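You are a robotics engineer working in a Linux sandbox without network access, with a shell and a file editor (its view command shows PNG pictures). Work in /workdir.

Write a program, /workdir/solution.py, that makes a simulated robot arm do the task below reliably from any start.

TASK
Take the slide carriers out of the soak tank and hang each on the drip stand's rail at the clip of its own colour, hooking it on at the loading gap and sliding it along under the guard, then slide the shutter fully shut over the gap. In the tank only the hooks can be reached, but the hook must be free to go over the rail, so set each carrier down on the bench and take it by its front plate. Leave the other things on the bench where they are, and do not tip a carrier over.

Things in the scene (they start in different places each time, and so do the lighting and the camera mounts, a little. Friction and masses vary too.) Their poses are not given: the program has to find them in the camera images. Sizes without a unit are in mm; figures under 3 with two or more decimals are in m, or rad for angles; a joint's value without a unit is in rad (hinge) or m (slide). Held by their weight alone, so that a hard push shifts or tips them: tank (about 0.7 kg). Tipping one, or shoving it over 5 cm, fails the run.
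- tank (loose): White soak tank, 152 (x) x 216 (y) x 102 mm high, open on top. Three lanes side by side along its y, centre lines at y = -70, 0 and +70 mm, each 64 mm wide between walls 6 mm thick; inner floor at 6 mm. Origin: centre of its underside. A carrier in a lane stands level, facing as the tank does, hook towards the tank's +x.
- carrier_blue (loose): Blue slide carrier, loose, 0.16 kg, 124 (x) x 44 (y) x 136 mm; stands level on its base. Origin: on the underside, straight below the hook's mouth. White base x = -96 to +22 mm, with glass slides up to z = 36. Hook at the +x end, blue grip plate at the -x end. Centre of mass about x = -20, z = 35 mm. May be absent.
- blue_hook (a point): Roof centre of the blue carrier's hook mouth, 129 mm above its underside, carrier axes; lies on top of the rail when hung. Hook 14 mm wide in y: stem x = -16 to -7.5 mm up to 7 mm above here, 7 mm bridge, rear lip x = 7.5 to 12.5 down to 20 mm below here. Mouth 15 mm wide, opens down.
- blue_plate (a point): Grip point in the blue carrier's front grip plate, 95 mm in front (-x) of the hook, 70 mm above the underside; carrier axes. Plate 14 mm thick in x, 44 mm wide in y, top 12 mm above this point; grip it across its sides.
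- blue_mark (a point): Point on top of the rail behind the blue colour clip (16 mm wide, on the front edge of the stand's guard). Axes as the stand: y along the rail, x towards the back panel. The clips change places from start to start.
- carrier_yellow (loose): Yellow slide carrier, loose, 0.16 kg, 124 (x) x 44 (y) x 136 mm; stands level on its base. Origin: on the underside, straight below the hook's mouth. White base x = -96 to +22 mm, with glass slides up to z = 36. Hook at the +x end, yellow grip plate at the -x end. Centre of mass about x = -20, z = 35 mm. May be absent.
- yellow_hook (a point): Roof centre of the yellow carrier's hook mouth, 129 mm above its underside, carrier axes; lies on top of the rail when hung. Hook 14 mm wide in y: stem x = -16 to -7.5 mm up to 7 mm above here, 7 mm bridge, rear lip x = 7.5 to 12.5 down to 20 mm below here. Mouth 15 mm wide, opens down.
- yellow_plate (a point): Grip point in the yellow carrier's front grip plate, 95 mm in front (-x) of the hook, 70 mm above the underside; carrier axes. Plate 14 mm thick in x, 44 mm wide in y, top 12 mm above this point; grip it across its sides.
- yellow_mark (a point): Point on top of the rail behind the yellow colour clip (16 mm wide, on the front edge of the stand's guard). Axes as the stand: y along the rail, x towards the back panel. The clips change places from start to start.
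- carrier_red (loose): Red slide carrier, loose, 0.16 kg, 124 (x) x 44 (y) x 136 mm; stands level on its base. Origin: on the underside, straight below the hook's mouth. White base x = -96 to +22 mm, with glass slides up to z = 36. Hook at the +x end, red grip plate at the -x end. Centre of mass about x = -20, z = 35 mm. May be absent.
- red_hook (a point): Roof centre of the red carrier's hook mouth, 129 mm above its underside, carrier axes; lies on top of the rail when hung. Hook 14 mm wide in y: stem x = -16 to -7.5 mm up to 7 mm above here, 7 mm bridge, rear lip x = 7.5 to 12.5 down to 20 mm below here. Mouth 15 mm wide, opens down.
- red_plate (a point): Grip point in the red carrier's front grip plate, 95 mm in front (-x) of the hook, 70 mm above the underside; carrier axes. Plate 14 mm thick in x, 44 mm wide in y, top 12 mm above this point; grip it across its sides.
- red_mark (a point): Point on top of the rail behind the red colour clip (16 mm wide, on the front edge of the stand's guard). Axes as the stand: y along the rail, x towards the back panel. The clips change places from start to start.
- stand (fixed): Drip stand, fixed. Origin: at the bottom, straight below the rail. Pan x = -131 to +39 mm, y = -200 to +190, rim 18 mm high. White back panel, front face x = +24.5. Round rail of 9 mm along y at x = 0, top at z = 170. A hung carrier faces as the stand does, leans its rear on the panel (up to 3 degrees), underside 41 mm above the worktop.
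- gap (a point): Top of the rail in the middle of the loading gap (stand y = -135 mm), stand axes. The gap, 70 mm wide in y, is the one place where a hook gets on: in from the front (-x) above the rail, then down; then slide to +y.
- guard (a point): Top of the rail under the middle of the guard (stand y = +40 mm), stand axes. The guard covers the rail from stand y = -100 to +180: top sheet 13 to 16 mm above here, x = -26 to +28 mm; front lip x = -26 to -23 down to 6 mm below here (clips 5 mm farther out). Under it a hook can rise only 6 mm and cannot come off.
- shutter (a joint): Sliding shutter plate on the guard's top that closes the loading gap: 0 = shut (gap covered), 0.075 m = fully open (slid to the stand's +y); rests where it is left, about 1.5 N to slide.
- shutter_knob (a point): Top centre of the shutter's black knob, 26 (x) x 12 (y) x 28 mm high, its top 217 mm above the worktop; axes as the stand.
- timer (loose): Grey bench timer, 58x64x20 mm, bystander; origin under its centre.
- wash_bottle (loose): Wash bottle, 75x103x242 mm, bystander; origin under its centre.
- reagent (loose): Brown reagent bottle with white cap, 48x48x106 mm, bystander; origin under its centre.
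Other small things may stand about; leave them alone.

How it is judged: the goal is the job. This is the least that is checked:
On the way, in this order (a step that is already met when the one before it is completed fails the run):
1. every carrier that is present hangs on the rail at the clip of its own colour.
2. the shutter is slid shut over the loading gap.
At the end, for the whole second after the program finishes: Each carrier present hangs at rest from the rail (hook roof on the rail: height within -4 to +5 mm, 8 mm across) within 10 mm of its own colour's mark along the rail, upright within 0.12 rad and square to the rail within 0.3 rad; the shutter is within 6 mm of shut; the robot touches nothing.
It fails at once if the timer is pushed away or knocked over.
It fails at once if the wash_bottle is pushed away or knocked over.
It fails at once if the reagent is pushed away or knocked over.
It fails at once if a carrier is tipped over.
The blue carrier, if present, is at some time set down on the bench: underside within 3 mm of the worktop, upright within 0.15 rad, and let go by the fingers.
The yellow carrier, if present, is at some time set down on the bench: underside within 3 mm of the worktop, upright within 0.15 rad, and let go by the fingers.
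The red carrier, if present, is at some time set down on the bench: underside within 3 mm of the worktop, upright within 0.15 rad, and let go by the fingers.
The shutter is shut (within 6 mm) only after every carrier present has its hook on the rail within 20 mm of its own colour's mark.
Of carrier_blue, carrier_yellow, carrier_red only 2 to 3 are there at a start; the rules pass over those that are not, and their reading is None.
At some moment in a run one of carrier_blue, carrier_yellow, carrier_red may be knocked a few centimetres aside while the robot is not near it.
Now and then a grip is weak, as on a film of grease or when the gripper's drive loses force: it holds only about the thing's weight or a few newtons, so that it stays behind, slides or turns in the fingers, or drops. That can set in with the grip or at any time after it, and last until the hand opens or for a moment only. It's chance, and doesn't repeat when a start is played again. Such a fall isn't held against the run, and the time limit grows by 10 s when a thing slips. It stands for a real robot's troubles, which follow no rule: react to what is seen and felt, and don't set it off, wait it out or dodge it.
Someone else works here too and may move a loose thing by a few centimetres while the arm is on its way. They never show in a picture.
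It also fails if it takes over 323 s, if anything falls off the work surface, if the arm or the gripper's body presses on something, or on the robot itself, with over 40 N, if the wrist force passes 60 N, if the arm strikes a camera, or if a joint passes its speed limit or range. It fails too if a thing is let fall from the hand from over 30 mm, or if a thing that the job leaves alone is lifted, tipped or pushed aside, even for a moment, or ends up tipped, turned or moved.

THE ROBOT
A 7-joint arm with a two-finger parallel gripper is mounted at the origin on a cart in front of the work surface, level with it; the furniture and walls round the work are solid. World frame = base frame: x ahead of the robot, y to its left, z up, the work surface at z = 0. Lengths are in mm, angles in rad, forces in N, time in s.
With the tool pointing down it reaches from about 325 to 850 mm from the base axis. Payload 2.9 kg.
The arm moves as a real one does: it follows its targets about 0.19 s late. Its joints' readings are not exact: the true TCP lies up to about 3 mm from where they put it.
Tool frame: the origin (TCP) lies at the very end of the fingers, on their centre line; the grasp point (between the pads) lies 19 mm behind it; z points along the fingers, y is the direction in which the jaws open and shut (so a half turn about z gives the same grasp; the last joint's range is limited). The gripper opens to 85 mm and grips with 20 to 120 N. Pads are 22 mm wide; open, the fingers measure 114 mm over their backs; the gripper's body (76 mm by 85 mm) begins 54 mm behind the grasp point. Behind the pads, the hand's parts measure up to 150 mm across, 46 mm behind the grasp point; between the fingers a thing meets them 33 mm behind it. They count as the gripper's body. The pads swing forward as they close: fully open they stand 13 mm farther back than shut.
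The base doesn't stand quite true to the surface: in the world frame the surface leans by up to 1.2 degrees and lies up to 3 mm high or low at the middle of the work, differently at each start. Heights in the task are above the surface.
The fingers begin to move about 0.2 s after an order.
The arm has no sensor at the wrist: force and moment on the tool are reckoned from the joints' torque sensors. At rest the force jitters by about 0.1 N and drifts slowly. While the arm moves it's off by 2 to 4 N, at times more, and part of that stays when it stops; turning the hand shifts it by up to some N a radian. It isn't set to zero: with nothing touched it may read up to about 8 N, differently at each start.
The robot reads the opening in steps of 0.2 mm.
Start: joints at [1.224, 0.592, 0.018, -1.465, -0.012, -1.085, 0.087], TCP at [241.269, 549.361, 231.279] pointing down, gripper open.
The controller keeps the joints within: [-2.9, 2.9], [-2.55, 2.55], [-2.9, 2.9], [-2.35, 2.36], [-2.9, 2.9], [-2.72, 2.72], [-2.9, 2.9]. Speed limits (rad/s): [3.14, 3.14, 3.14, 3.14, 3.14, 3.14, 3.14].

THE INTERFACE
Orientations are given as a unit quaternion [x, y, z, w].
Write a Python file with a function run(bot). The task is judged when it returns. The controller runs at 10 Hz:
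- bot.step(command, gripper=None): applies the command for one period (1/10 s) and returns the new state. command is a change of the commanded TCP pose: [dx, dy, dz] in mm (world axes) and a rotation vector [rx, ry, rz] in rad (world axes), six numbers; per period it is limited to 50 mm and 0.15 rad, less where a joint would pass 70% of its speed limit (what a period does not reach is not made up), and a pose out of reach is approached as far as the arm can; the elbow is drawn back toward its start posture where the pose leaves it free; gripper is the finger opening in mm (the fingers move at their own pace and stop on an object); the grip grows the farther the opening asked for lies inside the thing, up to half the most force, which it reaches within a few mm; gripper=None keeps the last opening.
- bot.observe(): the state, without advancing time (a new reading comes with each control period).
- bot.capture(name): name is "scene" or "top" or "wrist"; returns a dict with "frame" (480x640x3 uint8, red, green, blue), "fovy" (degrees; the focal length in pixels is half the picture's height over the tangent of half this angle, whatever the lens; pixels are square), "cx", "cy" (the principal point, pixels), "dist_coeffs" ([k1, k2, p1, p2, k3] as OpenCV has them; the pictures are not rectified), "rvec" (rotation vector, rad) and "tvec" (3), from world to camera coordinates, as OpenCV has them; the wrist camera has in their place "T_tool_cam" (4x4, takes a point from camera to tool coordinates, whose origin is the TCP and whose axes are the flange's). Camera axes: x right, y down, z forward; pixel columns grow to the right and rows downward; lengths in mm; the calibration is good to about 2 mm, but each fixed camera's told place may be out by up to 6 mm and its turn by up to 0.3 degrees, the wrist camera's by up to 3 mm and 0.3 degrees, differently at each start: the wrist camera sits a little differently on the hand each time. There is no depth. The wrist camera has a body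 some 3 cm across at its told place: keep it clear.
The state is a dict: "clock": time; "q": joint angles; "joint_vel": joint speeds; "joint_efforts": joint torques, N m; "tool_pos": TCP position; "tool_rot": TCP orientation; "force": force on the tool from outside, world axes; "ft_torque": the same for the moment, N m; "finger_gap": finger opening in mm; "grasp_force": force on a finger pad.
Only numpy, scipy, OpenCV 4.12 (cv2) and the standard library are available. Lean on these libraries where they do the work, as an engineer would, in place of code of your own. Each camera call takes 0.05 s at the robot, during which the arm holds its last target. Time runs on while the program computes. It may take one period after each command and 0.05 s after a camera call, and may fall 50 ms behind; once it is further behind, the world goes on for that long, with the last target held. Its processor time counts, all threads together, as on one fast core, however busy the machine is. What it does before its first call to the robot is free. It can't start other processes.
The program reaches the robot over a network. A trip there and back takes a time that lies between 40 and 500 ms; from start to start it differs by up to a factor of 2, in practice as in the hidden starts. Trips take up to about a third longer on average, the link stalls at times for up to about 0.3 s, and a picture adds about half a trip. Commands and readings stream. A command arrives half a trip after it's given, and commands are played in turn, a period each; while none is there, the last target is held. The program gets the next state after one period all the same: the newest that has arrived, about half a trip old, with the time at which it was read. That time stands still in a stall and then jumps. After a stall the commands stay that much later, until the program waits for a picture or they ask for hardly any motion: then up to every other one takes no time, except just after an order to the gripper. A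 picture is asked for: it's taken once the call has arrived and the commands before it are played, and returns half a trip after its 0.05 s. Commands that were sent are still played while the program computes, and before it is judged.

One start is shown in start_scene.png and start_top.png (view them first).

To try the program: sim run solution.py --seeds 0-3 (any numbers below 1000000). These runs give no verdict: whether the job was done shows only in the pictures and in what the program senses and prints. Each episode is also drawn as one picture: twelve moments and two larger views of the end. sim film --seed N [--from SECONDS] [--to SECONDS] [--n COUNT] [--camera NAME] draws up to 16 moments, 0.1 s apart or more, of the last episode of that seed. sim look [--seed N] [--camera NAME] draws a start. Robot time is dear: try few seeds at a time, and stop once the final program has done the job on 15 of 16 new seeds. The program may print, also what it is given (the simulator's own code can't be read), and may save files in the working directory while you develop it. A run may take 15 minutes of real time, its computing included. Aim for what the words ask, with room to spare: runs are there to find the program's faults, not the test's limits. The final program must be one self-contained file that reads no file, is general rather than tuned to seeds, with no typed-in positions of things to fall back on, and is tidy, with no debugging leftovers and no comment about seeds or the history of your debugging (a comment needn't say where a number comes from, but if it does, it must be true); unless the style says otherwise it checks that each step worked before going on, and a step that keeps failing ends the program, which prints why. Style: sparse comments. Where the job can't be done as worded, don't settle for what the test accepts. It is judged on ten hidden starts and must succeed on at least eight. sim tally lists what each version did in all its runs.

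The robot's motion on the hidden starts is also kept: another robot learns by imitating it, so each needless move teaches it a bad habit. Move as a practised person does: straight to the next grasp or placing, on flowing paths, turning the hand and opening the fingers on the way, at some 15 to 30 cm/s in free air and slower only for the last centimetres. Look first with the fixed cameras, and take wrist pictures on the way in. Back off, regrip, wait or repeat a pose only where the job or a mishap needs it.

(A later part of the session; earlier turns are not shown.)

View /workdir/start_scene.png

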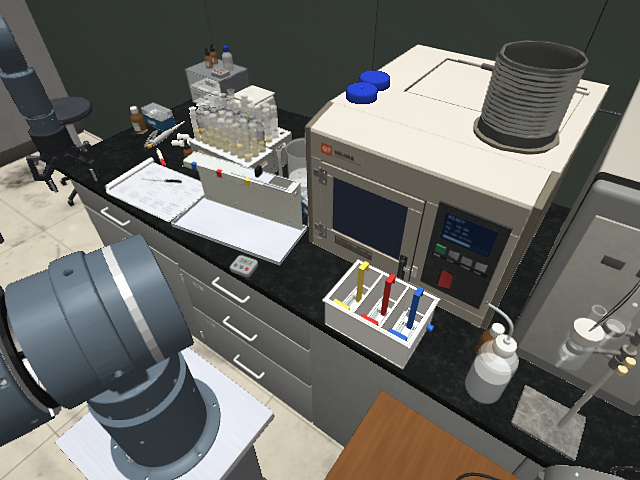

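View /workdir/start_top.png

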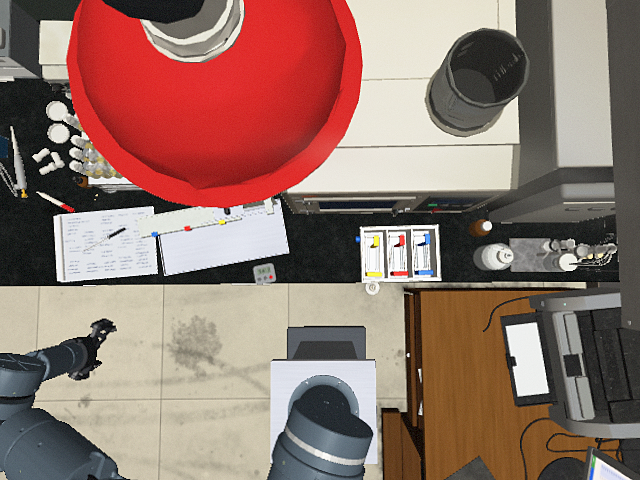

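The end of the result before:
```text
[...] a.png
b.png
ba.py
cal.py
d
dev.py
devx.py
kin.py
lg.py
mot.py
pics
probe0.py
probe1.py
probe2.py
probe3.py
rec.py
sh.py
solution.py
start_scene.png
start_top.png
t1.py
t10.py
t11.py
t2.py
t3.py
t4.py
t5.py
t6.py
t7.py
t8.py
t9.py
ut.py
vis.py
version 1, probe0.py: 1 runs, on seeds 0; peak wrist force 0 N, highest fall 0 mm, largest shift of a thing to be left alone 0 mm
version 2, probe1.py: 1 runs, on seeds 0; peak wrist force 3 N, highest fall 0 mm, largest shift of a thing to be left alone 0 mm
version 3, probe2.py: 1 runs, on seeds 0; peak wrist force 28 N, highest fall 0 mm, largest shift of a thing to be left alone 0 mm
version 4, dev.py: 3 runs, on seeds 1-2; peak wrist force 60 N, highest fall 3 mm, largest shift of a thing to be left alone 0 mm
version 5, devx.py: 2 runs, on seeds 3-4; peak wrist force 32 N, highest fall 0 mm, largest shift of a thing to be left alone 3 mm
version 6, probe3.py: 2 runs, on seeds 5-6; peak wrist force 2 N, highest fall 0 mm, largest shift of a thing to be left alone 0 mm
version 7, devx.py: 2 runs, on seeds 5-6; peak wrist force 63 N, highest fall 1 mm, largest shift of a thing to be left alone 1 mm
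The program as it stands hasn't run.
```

View /workdir/start_scene.png

View /workdir/pics/part_0_5.png

```bash
cd /workdir && ls -la pics d; cat t6.py; sim --help; sim run --help
```

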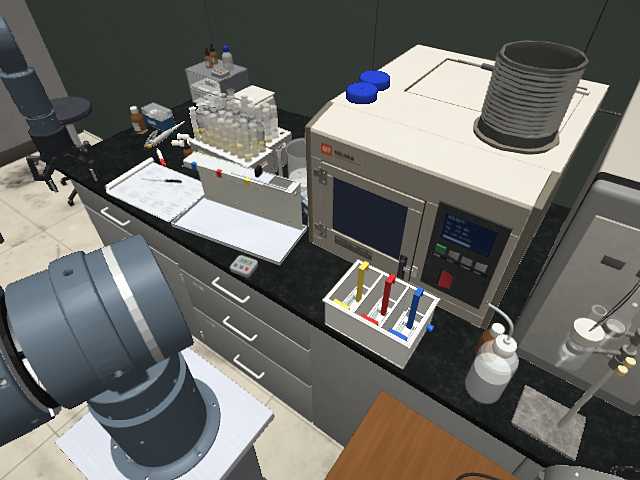

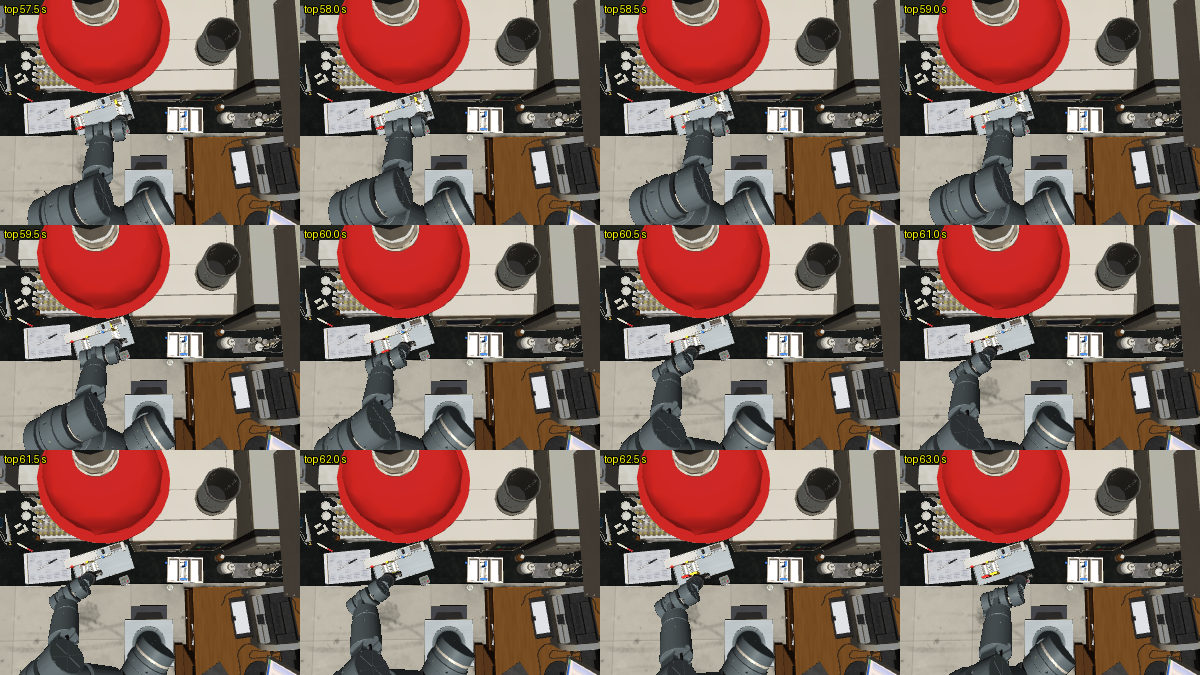

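```text
d:
total 207092
drwxr-xr-x 2 agent agent     4096 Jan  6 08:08 .
drwxr-xr-x 4 agent agent     4096 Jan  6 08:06 ..
-rw-r--r-- 1 agent agent 15794220 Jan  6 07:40 p1.pkl
-rw-r--r-- 1 agent agent 18766007 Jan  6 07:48 r_0.pkl
-rw-r--r-- 1 agent agent  9375576 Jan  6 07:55 r_1.pkl
-rw-r--r-- 1 agent agent 12209992 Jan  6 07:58 r_2.pkl
-rw-r--r-- 1 agent agent 16885653 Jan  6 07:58 r_3.pkl
-rw-r--r-- 1 agent agent 41267999 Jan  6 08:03 r_4.pkl
-rw-r--r-- 1 agent agent 41292633 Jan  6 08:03 r_5.pkl
-rw-r--r-- 1 agent agent 24472482 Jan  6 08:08 r_6.pkl
-rw-r--r-- 1 agent agent 29204045 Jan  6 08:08 r_7.pkl
-rw-r--r-- 1 agent agent  2766519 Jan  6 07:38 start_0.pkl

pics:
total 16044
drwxr-xr-x 2 agent agent   4096 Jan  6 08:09 .
drwxr-xr-x 4 agent agent   4096 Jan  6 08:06 ..
-rw-r--r-- 1 agent agent 816862 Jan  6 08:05 film_10_5.png
-rw-r--r-- 1 agent agent 805411 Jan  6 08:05 film_10_6.png
-rw-r--r-- 1 agent agent 846913 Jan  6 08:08 film_12_5.png
-rw-r--r-- 1 agent agent 883935 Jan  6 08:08 film_12_6.png
-rw-r--r-- 1 agent agent 800663 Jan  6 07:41 film_2_0.png
-rw-r--r-- 1 agent agent 788703 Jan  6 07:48 film_3_0.png
-rw-r--r-- 1 agent agent 820316 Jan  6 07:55 film_4_1.png
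-rw-r--r-- 1 agent agent 823347 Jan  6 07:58 film_6_1.png
-rw-r--r-- 1 agent agent 889311 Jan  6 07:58 film_6_2.png
-rw-r--r-- 1 agent agent 835193 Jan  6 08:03 film_8_3.png
-rw-r--r-- 1 agent agent 866912 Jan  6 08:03 film_8_4.png
-rw-r--r-- 1 agent agent 469590 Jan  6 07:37 look_1.png
-rw-r--r-- 1 agent agent 562460 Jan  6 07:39 look_10.png
-rw-r--r-- 1 agent agent 549052 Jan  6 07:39 look_11.png
-rw-r--r-- 1 agent agent 556257 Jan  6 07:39 look_12.png
-rw-r--r-- 1 agent agent 558335 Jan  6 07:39 look_13.png
-rw-r--r-- 1 agent agent 483673 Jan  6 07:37 look_2.png
-rw-r--r-- 1 agent agent 488298 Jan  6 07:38 look_3.png
-rw-r--r-- 1 agent agent 485545 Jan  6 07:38 look_4.png
-rw-r--r-- 1 agent agent 449228 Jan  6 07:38 look_5.png
-rw-r--r-- 1 agent agent 553223 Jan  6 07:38 look_6.png
-rw-r--r-- 1 agent agent 556184 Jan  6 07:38 look_7.png
-rw-r--r-- 1 agent agent 550005 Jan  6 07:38 look_8.png
-rw-r--r-- 1 agent agent 558865 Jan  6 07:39 look_9.png
-rw-r--r-- 1 agent agent 368623 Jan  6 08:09 part_0_5.png
import solution as S, pickle, time, numpy as np
from solution import *
np.set_printoptions(precision=2,suppress=True,linewidth=170)
def load(k):
    o=pickle.load(open(f'd/r_{k}.pkl','rb'))
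    return o,[View(c,np.eye(4),pose(s['tool_pos'],Rot.from_quat(s['tool_rot']).as_rotvec()) if n=='wrist' else None,s['finger_gap']) for n,c,s,_ in o['pics']]
def draw(v,model,T,k=2):
    im=cv2.resize(v.rgb,None,fx=k,fy=k,interpolation=cv2.INTER_CUBIC)
    for ch,m in model(apply(inv(T),v.eye)):
        for u in v.pixels(apply(T,m[:,:3])): cv2.circle(im,tuple(((u+.5)*k-.5).round().astype(int)),1,(255,0,255),-1)
        for u in find_edges(v,T,m,ch,3)[2]: cv2.circle(im,tuple(((u+.5)*k-.5).round().astype(int)),1,(0,255,0),-1)
    return im
usage: sim [-h] {run,look,film,tally} ...

positional arguments:
  {run,look,film,tally}

options:
  -h, --help            show this help message and exit
usage: sim run [-h] [--seeds SEEDS] [--film] program

positional arguments:
  program

options:
  -h, --help     show this help message and exit
  --seeds SEEDS
  --film
```

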